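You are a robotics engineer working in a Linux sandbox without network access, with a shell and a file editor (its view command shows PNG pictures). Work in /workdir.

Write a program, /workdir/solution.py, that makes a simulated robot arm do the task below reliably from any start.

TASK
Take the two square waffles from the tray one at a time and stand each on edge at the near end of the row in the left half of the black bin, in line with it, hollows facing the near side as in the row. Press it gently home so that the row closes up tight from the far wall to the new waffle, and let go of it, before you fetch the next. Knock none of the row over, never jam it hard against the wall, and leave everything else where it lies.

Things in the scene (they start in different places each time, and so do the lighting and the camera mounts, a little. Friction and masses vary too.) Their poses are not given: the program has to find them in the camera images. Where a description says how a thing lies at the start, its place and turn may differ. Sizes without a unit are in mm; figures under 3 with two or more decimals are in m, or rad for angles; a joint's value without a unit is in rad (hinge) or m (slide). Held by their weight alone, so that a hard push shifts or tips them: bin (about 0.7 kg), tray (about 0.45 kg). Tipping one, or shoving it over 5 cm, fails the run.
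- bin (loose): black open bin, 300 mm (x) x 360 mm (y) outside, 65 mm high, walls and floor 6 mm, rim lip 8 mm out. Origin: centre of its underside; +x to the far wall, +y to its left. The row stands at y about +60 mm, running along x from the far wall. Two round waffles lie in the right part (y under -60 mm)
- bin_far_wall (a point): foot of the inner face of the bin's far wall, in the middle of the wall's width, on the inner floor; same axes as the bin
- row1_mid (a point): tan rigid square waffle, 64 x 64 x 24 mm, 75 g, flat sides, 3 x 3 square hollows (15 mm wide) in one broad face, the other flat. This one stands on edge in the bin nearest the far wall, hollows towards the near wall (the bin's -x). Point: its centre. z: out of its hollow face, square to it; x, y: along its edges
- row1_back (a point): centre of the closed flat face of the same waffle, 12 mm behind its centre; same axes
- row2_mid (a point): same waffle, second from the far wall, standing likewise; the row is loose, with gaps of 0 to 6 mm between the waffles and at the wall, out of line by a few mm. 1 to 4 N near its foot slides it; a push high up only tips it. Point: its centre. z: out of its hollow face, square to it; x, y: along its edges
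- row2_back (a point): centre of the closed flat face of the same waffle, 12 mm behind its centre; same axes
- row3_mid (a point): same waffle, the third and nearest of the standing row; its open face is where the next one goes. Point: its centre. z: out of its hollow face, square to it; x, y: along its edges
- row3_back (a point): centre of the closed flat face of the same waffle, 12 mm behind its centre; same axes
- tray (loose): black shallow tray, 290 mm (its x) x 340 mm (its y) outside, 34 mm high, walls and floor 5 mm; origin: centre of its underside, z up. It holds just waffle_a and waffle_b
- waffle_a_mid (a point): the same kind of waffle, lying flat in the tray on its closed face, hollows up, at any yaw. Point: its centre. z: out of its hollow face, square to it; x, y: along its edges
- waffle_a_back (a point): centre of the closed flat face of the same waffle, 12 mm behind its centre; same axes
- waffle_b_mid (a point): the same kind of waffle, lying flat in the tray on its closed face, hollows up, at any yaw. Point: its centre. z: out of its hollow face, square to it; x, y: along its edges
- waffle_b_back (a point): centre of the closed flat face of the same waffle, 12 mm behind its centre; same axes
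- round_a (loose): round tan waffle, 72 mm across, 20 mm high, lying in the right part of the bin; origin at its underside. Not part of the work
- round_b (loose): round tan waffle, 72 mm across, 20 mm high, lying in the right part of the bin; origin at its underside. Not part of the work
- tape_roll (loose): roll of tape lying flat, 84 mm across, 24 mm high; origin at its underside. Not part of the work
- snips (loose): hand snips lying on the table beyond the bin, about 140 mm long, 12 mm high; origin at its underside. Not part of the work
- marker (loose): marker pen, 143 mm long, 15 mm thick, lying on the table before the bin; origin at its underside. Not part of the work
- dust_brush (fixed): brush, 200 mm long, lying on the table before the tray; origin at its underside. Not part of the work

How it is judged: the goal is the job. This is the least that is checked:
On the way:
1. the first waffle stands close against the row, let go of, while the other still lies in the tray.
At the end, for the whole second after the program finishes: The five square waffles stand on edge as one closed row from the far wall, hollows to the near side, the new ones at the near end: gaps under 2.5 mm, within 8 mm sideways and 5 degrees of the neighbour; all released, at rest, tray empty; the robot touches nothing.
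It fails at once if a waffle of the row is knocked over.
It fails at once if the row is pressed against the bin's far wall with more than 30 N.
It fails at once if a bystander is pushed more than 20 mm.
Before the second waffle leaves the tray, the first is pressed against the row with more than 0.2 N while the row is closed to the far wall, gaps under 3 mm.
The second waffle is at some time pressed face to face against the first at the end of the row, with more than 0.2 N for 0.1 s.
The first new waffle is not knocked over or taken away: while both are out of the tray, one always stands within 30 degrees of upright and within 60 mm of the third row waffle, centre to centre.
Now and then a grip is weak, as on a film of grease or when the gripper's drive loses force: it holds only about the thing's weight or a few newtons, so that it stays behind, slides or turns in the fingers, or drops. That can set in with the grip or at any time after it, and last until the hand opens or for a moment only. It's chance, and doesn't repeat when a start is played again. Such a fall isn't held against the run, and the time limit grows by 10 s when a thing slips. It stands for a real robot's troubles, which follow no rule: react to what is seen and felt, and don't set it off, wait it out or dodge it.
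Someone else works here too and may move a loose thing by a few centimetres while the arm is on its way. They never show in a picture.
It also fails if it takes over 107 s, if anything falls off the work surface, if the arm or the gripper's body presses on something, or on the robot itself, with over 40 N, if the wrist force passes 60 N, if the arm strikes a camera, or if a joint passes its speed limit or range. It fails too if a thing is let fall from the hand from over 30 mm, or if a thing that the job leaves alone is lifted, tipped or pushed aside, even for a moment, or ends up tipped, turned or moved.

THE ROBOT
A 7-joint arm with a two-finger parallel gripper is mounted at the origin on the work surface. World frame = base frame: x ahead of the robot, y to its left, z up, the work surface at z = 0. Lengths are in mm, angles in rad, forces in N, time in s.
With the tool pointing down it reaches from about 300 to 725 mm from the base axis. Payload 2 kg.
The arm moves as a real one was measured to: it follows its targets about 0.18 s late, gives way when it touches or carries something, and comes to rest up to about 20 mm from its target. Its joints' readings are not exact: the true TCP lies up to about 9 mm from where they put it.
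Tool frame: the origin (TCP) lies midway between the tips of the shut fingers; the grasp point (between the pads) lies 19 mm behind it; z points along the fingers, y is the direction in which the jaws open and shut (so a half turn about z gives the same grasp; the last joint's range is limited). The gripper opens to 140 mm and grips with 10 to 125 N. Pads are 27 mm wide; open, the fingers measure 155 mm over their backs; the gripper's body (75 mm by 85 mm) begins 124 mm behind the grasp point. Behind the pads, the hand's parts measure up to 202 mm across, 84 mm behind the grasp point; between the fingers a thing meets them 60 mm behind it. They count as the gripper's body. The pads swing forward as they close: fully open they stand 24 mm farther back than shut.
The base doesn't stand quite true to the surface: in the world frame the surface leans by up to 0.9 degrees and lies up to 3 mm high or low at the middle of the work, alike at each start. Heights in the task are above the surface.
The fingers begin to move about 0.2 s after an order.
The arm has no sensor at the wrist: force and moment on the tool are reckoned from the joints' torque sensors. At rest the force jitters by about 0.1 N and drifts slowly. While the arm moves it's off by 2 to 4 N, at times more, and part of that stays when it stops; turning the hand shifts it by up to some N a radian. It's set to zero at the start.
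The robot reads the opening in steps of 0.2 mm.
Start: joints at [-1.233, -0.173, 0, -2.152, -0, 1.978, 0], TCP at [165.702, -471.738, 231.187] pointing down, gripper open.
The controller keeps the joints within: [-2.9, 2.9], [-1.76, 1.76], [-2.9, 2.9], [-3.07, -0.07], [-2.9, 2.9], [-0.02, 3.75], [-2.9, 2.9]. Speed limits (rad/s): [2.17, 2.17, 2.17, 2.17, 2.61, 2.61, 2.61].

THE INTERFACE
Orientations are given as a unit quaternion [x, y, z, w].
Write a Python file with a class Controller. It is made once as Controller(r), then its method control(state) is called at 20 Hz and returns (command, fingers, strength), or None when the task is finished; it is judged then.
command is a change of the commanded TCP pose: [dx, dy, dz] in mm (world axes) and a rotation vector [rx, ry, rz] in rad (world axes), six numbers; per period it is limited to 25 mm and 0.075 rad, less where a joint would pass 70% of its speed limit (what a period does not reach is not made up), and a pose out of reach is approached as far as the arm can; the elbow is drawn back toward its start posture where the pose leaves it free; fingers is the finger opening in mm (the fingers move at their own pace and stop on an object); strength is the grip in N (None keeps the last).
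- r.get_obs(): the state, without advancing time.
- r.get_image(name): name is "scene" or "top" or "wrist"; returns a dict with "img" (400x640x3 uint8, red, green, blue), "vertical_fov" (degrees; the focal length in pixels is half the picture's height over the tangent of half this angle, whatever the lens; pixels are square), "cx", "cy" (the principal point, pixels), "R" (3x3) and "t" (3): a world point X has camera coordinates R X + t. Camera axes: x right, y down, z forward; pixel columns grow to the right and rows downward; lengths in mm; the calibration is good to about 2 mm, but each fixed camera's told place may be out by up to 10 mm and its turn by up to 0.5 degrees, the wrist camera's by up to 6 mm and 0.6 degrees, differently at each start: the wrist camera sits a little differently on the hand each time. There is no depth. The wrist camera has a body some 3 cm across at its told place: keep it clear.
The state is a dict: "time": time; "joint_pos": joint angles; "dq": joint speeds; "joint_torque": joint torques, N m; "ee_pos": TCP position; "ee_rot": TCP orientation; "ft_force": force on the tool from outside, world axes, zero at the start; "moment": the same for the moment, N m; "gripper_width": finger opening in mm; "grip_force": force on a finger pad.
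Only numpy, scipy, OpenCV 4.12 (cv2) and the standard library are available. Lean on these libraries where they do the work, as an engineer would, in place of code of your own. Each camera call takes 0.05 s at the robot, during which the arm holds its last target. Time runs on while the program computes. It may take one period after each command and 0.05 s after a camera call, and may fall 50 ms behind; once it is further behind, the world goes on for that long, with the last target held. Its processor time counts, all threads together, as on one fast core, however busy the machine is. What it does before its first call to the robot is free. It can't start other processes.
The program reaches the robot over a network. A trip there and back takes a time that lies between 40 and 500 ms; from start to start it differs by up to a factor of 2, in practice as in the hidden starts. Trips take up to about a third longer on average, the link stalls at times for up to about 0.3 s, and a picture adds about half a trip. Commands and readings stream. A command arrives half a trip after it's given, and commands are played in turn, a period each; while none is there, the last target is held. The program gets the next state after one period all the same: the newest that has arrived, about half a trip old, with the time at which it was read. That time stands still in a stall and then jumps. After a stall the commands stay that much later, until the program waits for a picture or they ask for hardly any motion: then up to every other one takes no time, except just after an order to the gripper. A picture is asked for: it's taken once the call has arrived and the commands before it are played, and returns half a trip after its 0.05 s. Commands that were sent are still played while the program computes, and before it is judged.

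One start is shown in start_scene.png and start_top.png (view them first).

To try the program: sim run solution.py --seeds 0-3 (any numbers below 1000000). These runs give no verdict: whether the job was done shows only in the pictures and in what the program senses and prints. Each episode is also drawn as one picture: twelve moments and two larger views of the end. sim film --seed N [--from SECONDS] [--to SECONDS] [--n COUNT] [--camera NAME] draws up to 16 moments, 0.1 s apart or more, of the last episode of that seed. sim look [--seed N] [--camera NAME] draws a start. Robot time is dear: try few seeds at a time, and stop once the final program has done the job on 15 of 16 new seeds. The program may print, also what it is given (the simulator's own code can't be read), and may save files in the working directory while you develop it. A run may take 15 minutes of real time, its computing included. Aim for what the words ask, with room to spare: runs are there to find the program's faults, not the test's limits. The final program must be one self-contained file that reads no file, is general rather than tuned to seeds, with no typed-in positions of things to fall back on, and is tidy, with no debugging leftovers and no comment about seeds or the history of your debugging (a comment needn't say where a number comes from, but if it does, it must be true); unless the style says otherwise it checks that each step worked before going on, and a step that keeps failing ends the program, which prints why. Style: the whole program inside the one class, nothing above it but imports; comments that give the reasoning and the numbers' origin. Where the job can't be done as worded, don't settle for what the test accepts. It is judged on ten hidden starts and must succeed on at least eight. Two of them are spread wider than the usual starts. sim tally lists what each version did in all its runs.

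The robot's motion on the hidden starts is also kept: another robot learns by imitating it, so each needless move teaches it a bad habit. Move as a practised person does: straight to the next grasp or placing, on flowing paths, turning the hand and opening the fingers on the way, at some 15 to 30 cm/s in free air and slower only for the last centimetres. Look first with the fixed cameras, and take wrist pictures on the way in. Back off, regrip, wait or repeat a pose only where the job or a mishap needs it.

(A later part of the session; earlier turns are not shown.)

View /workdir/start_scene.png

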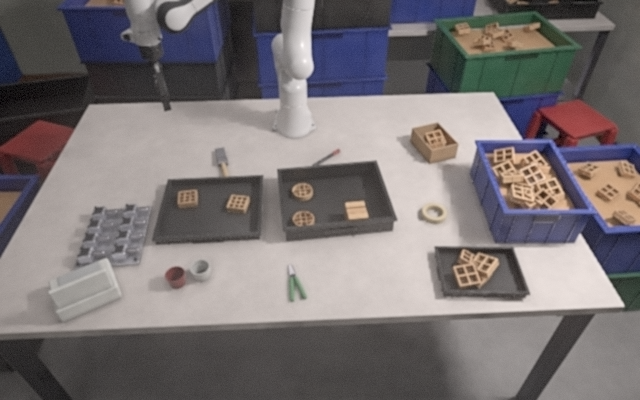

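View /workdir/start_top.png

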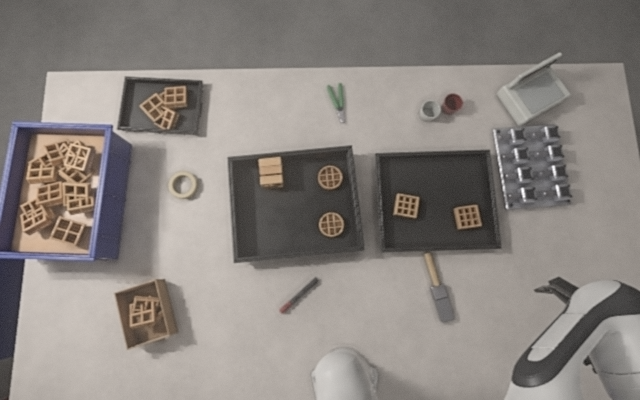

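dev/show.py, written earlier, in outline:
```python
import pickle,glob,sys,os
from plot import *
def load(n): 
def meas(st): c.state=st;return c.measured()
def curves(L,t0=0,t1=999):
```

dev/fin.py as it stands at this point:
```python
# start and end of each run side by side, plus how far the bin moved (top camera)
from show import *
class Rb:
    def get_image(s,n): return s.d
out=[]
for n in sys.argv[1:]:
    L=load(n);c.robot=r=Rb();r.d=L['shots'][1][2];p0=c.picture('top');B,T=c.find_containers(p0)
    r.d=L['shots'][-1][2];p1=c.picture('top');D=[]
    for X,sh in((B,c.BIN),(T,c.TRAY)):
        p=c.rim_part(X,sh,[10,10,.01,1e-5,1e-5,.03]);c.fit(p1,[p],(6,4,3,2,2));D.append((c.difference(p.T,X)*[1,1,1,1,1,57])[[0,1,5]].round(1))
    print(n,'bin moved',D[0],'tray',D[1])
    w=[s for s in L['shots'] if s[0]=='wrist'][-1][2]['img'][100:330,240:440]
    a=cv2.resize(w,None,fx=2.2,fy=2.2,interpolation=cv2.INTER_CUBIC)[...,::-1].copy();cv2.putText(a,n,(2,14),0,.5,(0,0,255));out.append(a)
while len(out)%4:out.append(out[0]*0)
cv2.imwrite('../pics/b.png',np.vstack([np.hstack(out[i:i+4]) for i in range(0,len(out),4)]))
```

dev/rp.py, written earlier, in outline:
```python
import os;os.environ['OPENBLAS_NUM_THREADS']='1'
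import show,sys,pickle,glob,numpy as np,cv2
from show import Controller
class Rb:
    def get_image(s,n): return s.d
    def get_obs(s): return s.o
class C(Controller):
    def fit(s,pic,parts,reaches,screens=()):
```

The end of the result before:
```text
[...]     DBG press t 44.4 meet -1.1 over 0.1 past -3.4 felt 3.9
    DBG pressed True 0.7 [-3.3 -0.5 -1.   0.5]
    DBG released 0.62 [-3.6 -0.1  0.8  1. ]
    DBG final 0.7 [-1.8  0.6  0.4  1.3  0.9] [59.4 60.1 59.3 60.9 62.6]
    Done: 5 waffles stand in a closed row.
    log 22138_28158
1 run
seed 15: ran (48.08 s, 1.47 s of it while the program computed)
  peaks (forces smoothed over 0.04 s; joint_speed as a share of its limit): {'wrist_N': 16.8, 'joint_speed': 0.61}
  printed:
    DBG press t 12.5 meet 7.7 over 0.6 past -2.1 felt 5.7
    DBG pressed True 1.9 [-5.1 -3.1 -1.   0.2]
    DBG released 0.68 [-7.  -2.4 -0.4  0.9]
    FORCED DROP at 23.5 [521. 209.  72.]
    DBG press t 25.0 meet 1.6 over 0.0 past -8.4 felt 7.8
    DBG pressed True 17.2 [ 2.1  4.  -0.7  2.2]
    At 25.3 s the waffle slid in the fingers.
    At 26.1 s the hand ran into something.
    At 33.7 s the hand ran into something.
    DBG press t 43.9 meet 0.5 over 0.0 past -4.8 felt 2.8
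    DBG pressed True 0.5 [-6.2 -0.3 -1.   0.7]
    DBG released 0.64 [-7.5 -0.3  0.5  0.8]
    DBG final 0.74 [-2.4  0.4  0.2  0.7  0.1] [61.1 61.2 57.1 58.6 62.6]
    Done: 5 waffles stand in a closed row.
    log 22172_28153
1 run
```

```bash
cd /workdir/dev; python show.py 22256; python -c "
from show import *
L=load('22256');shots(L,sel=list(range(6,len(L['shots']))),z=0.9,cols=5)"
```

View /workdir/pics/b.png

View /workdir/pics/a.png

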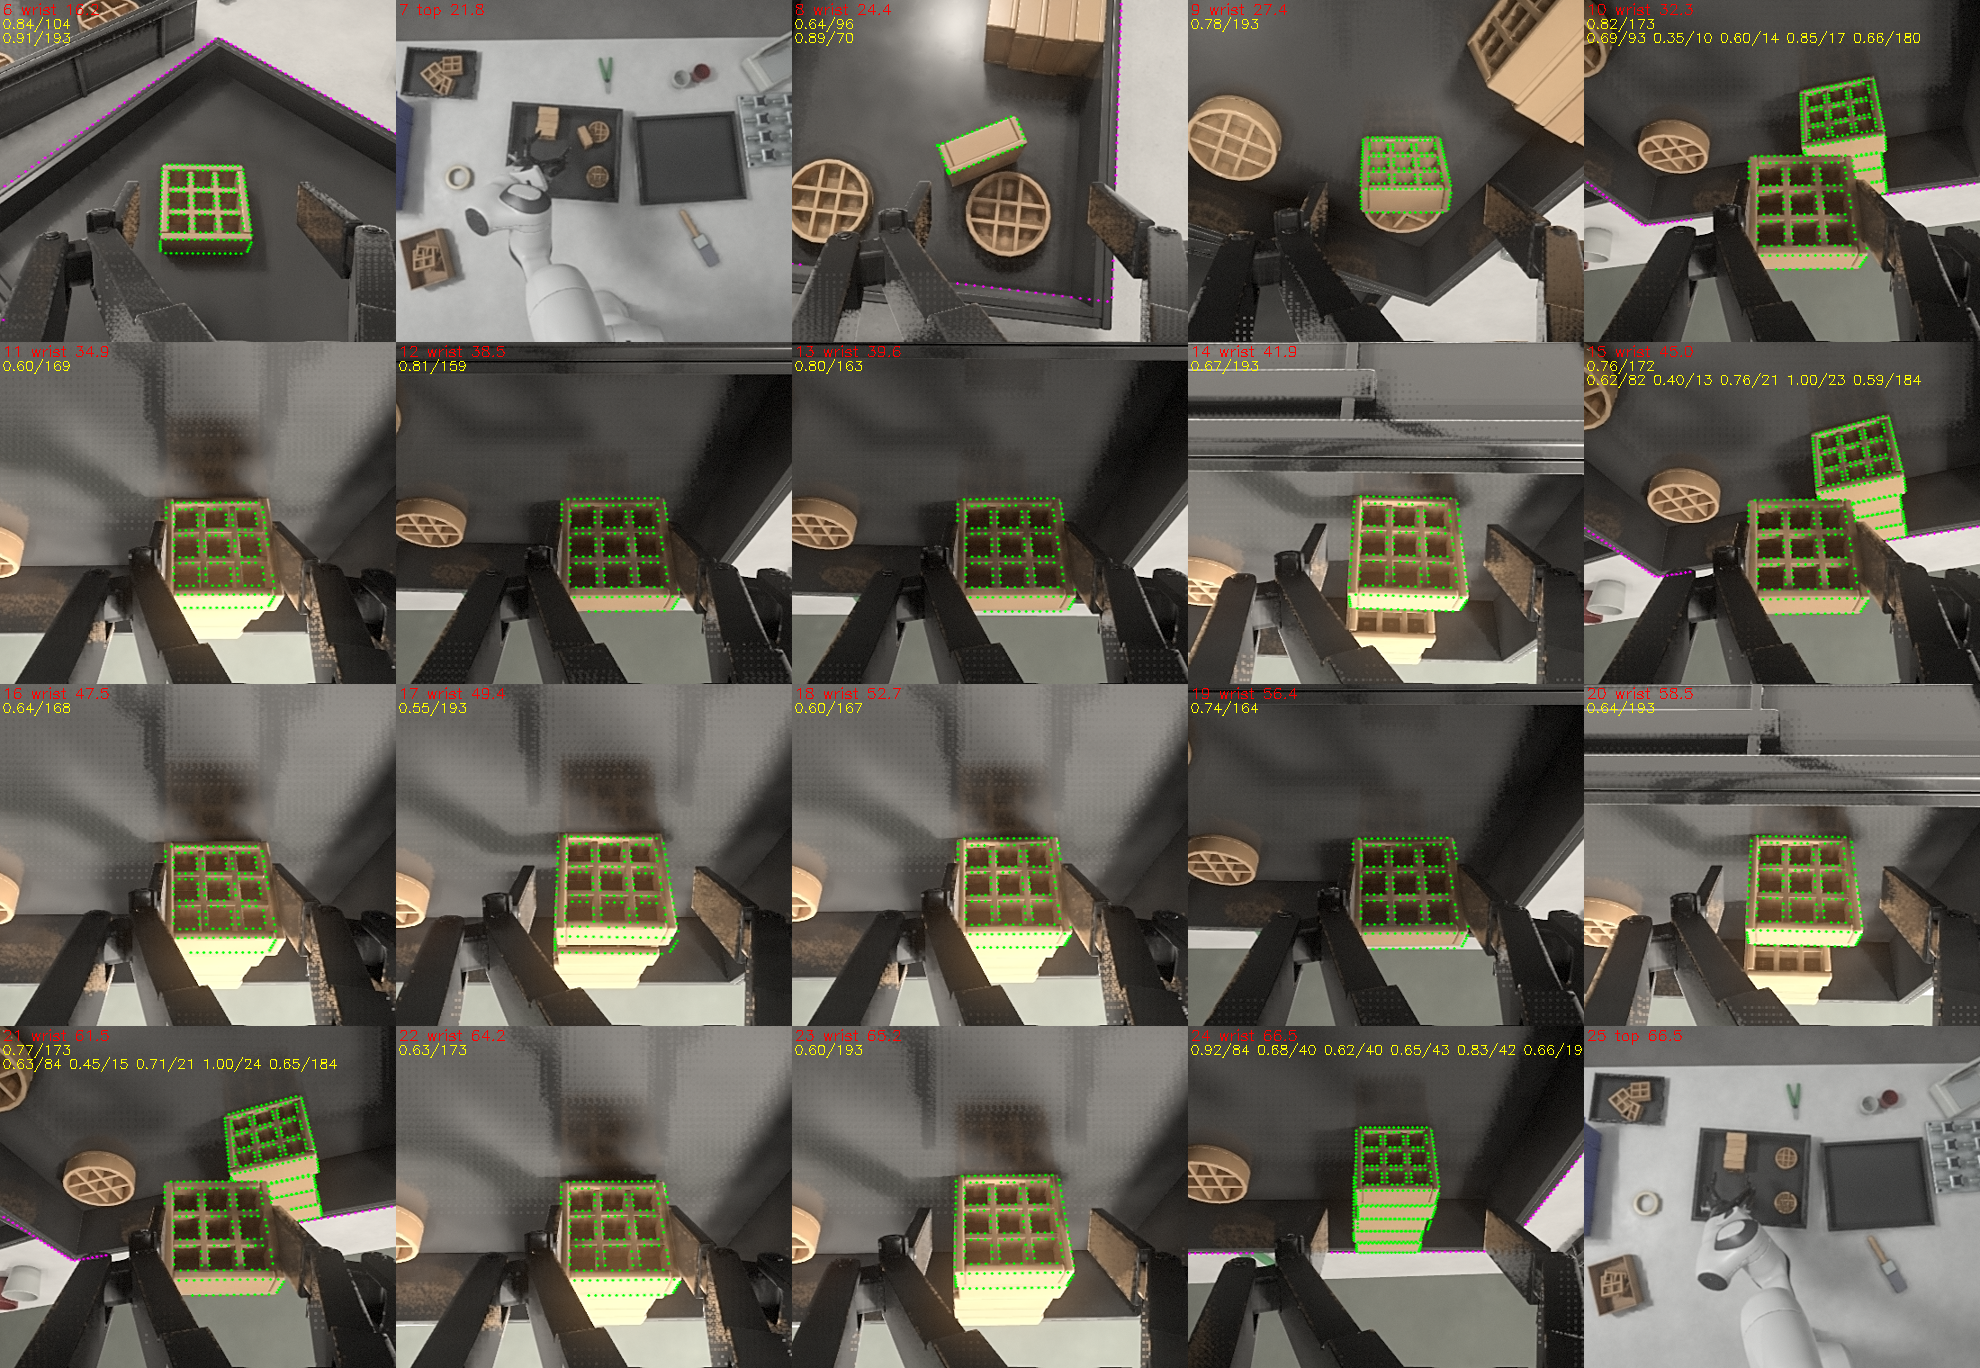

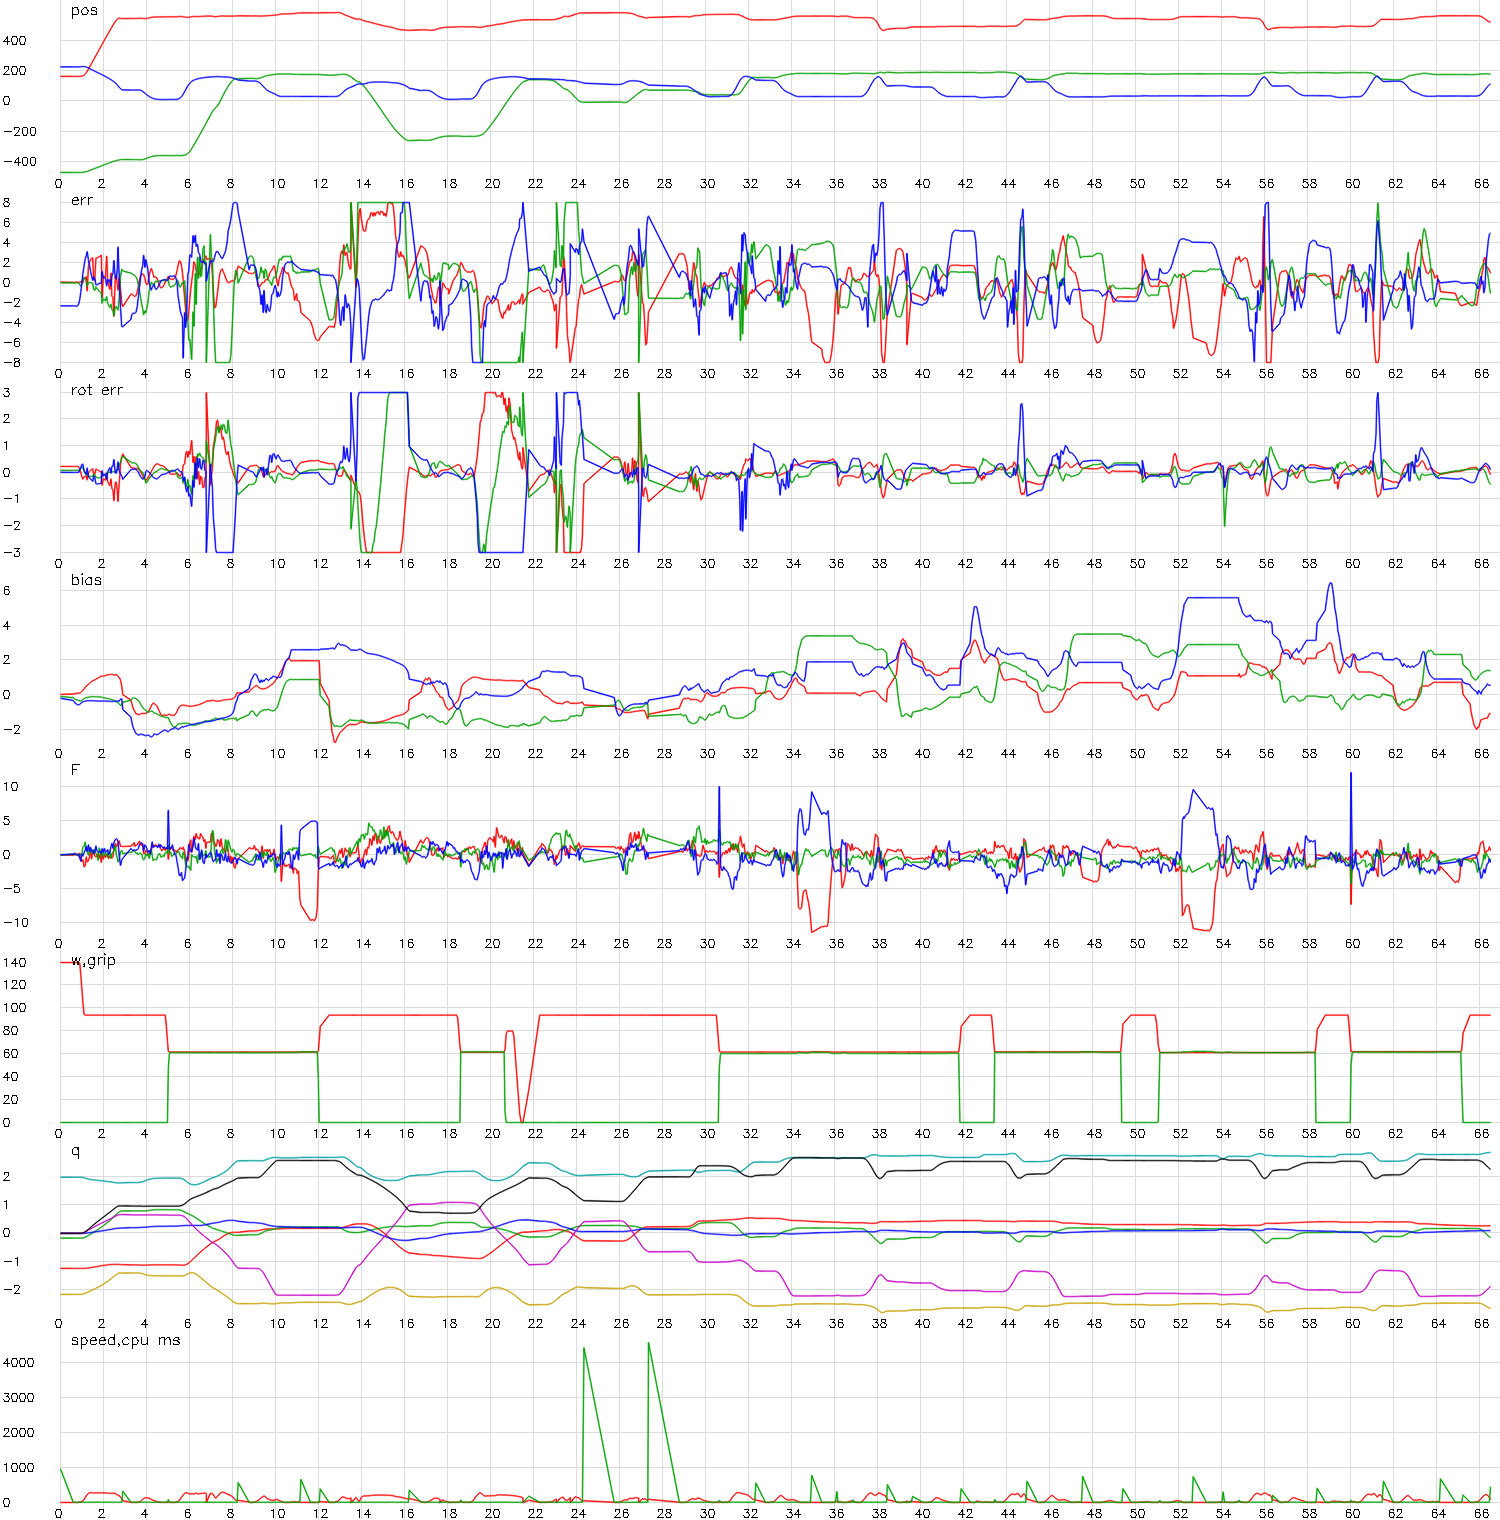

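```bash
cd /workdir/dev; cat pr.py; python pr.py 22256 22172 22138; python fin.py 22111 22256 22138 22172; cat > hs.py <<'E'
from rp import *
import glob
for n in sys.argv[1:]:
  L=show.load(n);c=C(Rb());j=0
  for i,(nm,t,d) in enumerate(L['shots'][:-1]):
    if nm!='wrist' or i<2: continue
    c.robot.d=d;c.robot.o=L['obs'][j];j+=1;vars(c).update(pickle.loads(L['ev'][i]));c.idx=i;c.F=[]
    if not c.holding: continue
    pic=c.wrist_picture();h=c.held
    p=c.waffle_part(pic.tool@h,[1,.5,1,.01,.02,.01],axes=pic.tool[:3,:3]);c.fit(pic,[p],(2,2))
    D=lambda T:np.linalg.norm(c.difference(c.between(pic.tool,T),h)*np.repeat([1,32],3))
    c.F=[];s=c.measure_held(pic);P=[f[3][0] for f in c.F]
    print(n,i,'press' if pic.tool[2,3]<60 else 'look ','tight %.2f/%d d%.1f'%(p.score,p.seen,D(p.T)),'|',' '.join('%.2f d%.1f'%(q['score'],D(q['T'])) for q in P[:2]),'| best %.2f/%d d%.1f'%(*[max(P,key=lambda q:q['score']**2*q['seen'])[k] for k in('score','seen')],s))
E
python hs.py 22256 22172 22138 22111 21607 21455 21587 21525
```

View /workdir/pics/a.png

```text
from show import *
P=[]
for n in sys.argv[1:]:
  L=load(n);K=L['ticks'];ids=[]
  for i,k in enumerate(K):
    if k['mark'] is not None and (K[i-1]['mark'] is None or k['mark'] is not K[i-1]['mark']): ids.append(i)
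  for i in ids:
    S=K[i+12:i+110];mk=K[i]['mark'];R=K[i]['bin'][:3,:3];t=np.array([k['st']['time'] for k in S])
    d=np.array([c.difference(meas(k['st']),mk) for k in S]);r=np.array([c.difference(k['ref'],mk)[:3] for k in S])@R
    F=np.array([k['st']['ft_force'] for k in S])@R
    P+=[(n+' pos xyz, ref x',t,np.clip(np.c_[d[:,:3]@R,r[:,0]],-12,8)),('F xyz, pitch deg',t,np.c_[F-F[14:20].mean(0),np.clip(d[:,3:]@R[:,1]*57,-3,3)])]
plot(P,'../pics/a.png',H=min(260,1900//len(P)))
22111 bin moved [ 0.2  0.1 -0.1] tray [ 0.  0. -0.]
22256 bin moved [ 1.9 -0.   0.1] tray [ 0.1 -0.1 -0. ]
22138 bin moved [ 0.2 -0.1 -0. ] tray [-0.4 -0.1  0.1]
22172 bin moved [ 1.3  0.1 -0.1] tray [-0.1 -0.1  0. ]
22256 3 look  tight 0.68/161 d1.8 | 0.77 d2.8 0.73 d2.9 | best 0.77/163 d2.8
22256 4 press tight 0.57/163 d0.8 | 0.58 d18.0 0.60 d1.1 | best 0.61/168 d1.2
22256 10 look  tight 0.86/162 d1.6 | 0.84 d1.8 0.82 d1.8 | best 0.82/173 d1.8
22256 11 press tight 0.59/163 d0.7 | 0.60 d17.2 0.58 d1.1 | best 0.60/169 d17.2
22256 12 look  tight 0.49/169 d0.3 | 0.79 d16.2 0.81 d16.2 | best 0.81/159 d16.2
22256 13 look  tight 0.79/163 d0.2 | 0.79 d0.3 0.80 d0.4 | best 0.80/163 d0.4
22256 15 look  tight 0.78/162 d1.0 | 0.77 d1.2 0.76 d1.2 | best 0.76/172 d1.2
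22256 16 press tight 0.57/163 d0.6 | 0.64 d16.7 0.57 d0.7 | best 0.64/168 d16.7
22256 18 press tight 0.45/162 d2.0 | 0.56 d8.9 0.59 d8.4 | best 0.60/167 d8.8
22256 19 look  tight 0.68/164 d0.8 | 0.74 d4.0 0.73 d3.8 | best 0.74/164 d4.0
22256 21 look  tight 0.77/162 d0.8 | 0.77 d0.9 0.77 d0.9 | best 0.77/173 d0.9
22256 22 press tight 0.63/162 d0.4 | 0.62 d0.5 0.63 d0.5 | best 0.63/173 d0.5
22172 3 look  tight 0.82/165 d1.5 | 0.82 d1.8 0.82 d1.8 | best 0.82/166 d1.8
22172 4 press tight 0.62/164 d1.1 | 0.64 d1.9 0.58 d1.9 | best 0.64/165 d1.9
22172 7 look  tight 0.84/164 d1.3 | 0.77 d1.5 0.77 d1.5 | best 0.77/164 d1.5
22172 8 press tight 0.30/164 d0.8 | 0.49 d17.2 0.36 d1.3 | best 0.49/180 d17.2
22172 9 look  tight 0.45/179 d0.6 | 0.83 d12.0 0.81 d11.8 | best 0.83/171 d12.0
22172 10 look  tight 0.79/175 d0.6 | 0.76 d1.1 0.80 d0.4 | best 0.80/176 d0.4
22172 12 look  tight 0.77/164 d0.8 | 0.78 d0.9 0.77 d0.9 | best 0.78/164 d0.9
22172 14 look  tight 0.84/164 d0.6 | 0.82 d0.7 0.82 d0.7 | best 0.82/166 d0.7
22172 15 press tight 0.68/164 d0.3 | 0.67 d0.5 0.68 d0.5 | best 0.68/164 d0.5
22138 6 look  tight 0.71/163 d1.0 | 0.76 d1.4 0.77 d1.4 | best 0.77/164 d1.4
22138 7 press tight 0.60/164 d1.4 | 0.46 d20.0 0.59 d2.3 | best 0.59/163 d2.3
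22138 10 look  tight 0.94/158 d0.6 | 0.93 d0.7 0.94 d0.7 | best 0.94/158 d0.7
22138 12 look  tight 0.86/162 d1.4 | 0.85 d1.6 0.85 d1.6 | best 0.85/164 d1.6
22138 13 press tight 0.66/164 d0.4 | 0.67 d0.7 0.67 d0.7 | best 0.67/163 d0.7
22111 6 look  tight 0.75/163 d1.6 | 0.76 d2.6 0.75 d2.6 | best 0.76/164 d2.6
22111 7 press tight 0.63/164 d0.5 | 0.63 d0.7 0.61 d1.6 | best 0.63/164 d0.7
22111 10 look  tight 0.80/164 d0.5 | 0.81 d0.6 0.81 d0.6 | best 0.81/164 d0.6
22111 11 press tight 0.69/162 d0.2 | 0.68 d0.2 0.68 d0.7 | best 0.68/163 d0.7
21607 3 look  tight 0.72/174 d1.7 | 0.71 d1.9 0.70 d1.9 | best 0.71/175 d1.9
21607 4 press tight 0.41/169 d0.8 | 0.62 d6.4 0.37 d5.0 | best 0.66/158 d6.6
21607 9 look  tight 0.88/51 d1.6 | 0.81 d3.9 0.80 d4.2 | best 0.81/64 d3.9
21607 12 look  tight 0.55/159 d0.9 | 0.54 d0.8 0.57 d0.9 | best 0.57/173 d0.9
21607 13 press tight 0.54/163 d1.0 | 0.61 d4.3 0.56 d4.8 | best 0.61/163 d4.3
21455 3 look  tight 0.85/162 d1.9 | 0.85 d2.2 0.82 d2.3 | best 0.85/163 d2.2
21455 4 press tight 0.66/162 d1.0 | 0.66 d1.3 0.55 d5.9 | best 0.68/163 d1.5
21455 8 look  tight 0.84/164 d1.9 | 0.88 d1.9 0.82 d2.0 | best 0.88/163 d1.9
21455 9 press tight 0.65/163 d1.4 | 0.64 d16.2 0.65 d2.3 | best 0.67/166 d1.6
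21455 10 look  tight 0.78/165 d0.8 | 0.81 d1.5 0.78 d1.3 | best 0.81/165 d1.5
21455 11 press tight 0.58/163 d0.6 | 0.62 d0.8 0.61 d0.8 | best 0.64/166 d0.8
21587 3 look  tight 0.75/162 d2.3 | 0.77 d3.0 0.74 d3.0 | best 0.77/162 d3.0
21587 4 press tight 0.58/163 d1.1 | 0.55 d1.9 0.39 d5.5 | best 0.54/171 d2.1
21587 7 look  tight 0.78/162 d2.2 | 0.78 d2.9 0.74 d3.0 | best 0.78/162 d2.9
21587 8 press tight 0.60/163 d0.5 | 0.63 d0.4 0.53 d1.6 | best 0.63/163 d0.4
21525 3 look  tight 0.72/162 d0.7 | 0.69 d0.8 0.69 d0.9 | best 0.69/163 d0.8
21525 4 press tight 0.64/163 d1.2 | 0.64 d1.6 0.61 d1.4 | best 0.62/174 d1.6
21525 5 press tight 0.68/162 d0.1 | 0.68 d0.2 0.64 d0.4 | best 0.68/162 d0.2
21525 8 look  tight 0.72/164 d1.6 | 0.72 d2.5 0.72 d2.5 | best 0.72/165 d2.5
21525 9 press tight 0.61/166 d1.6 | 0.62 d2.5 0.61 d2.3 | best 0.62/165 d2.5
```

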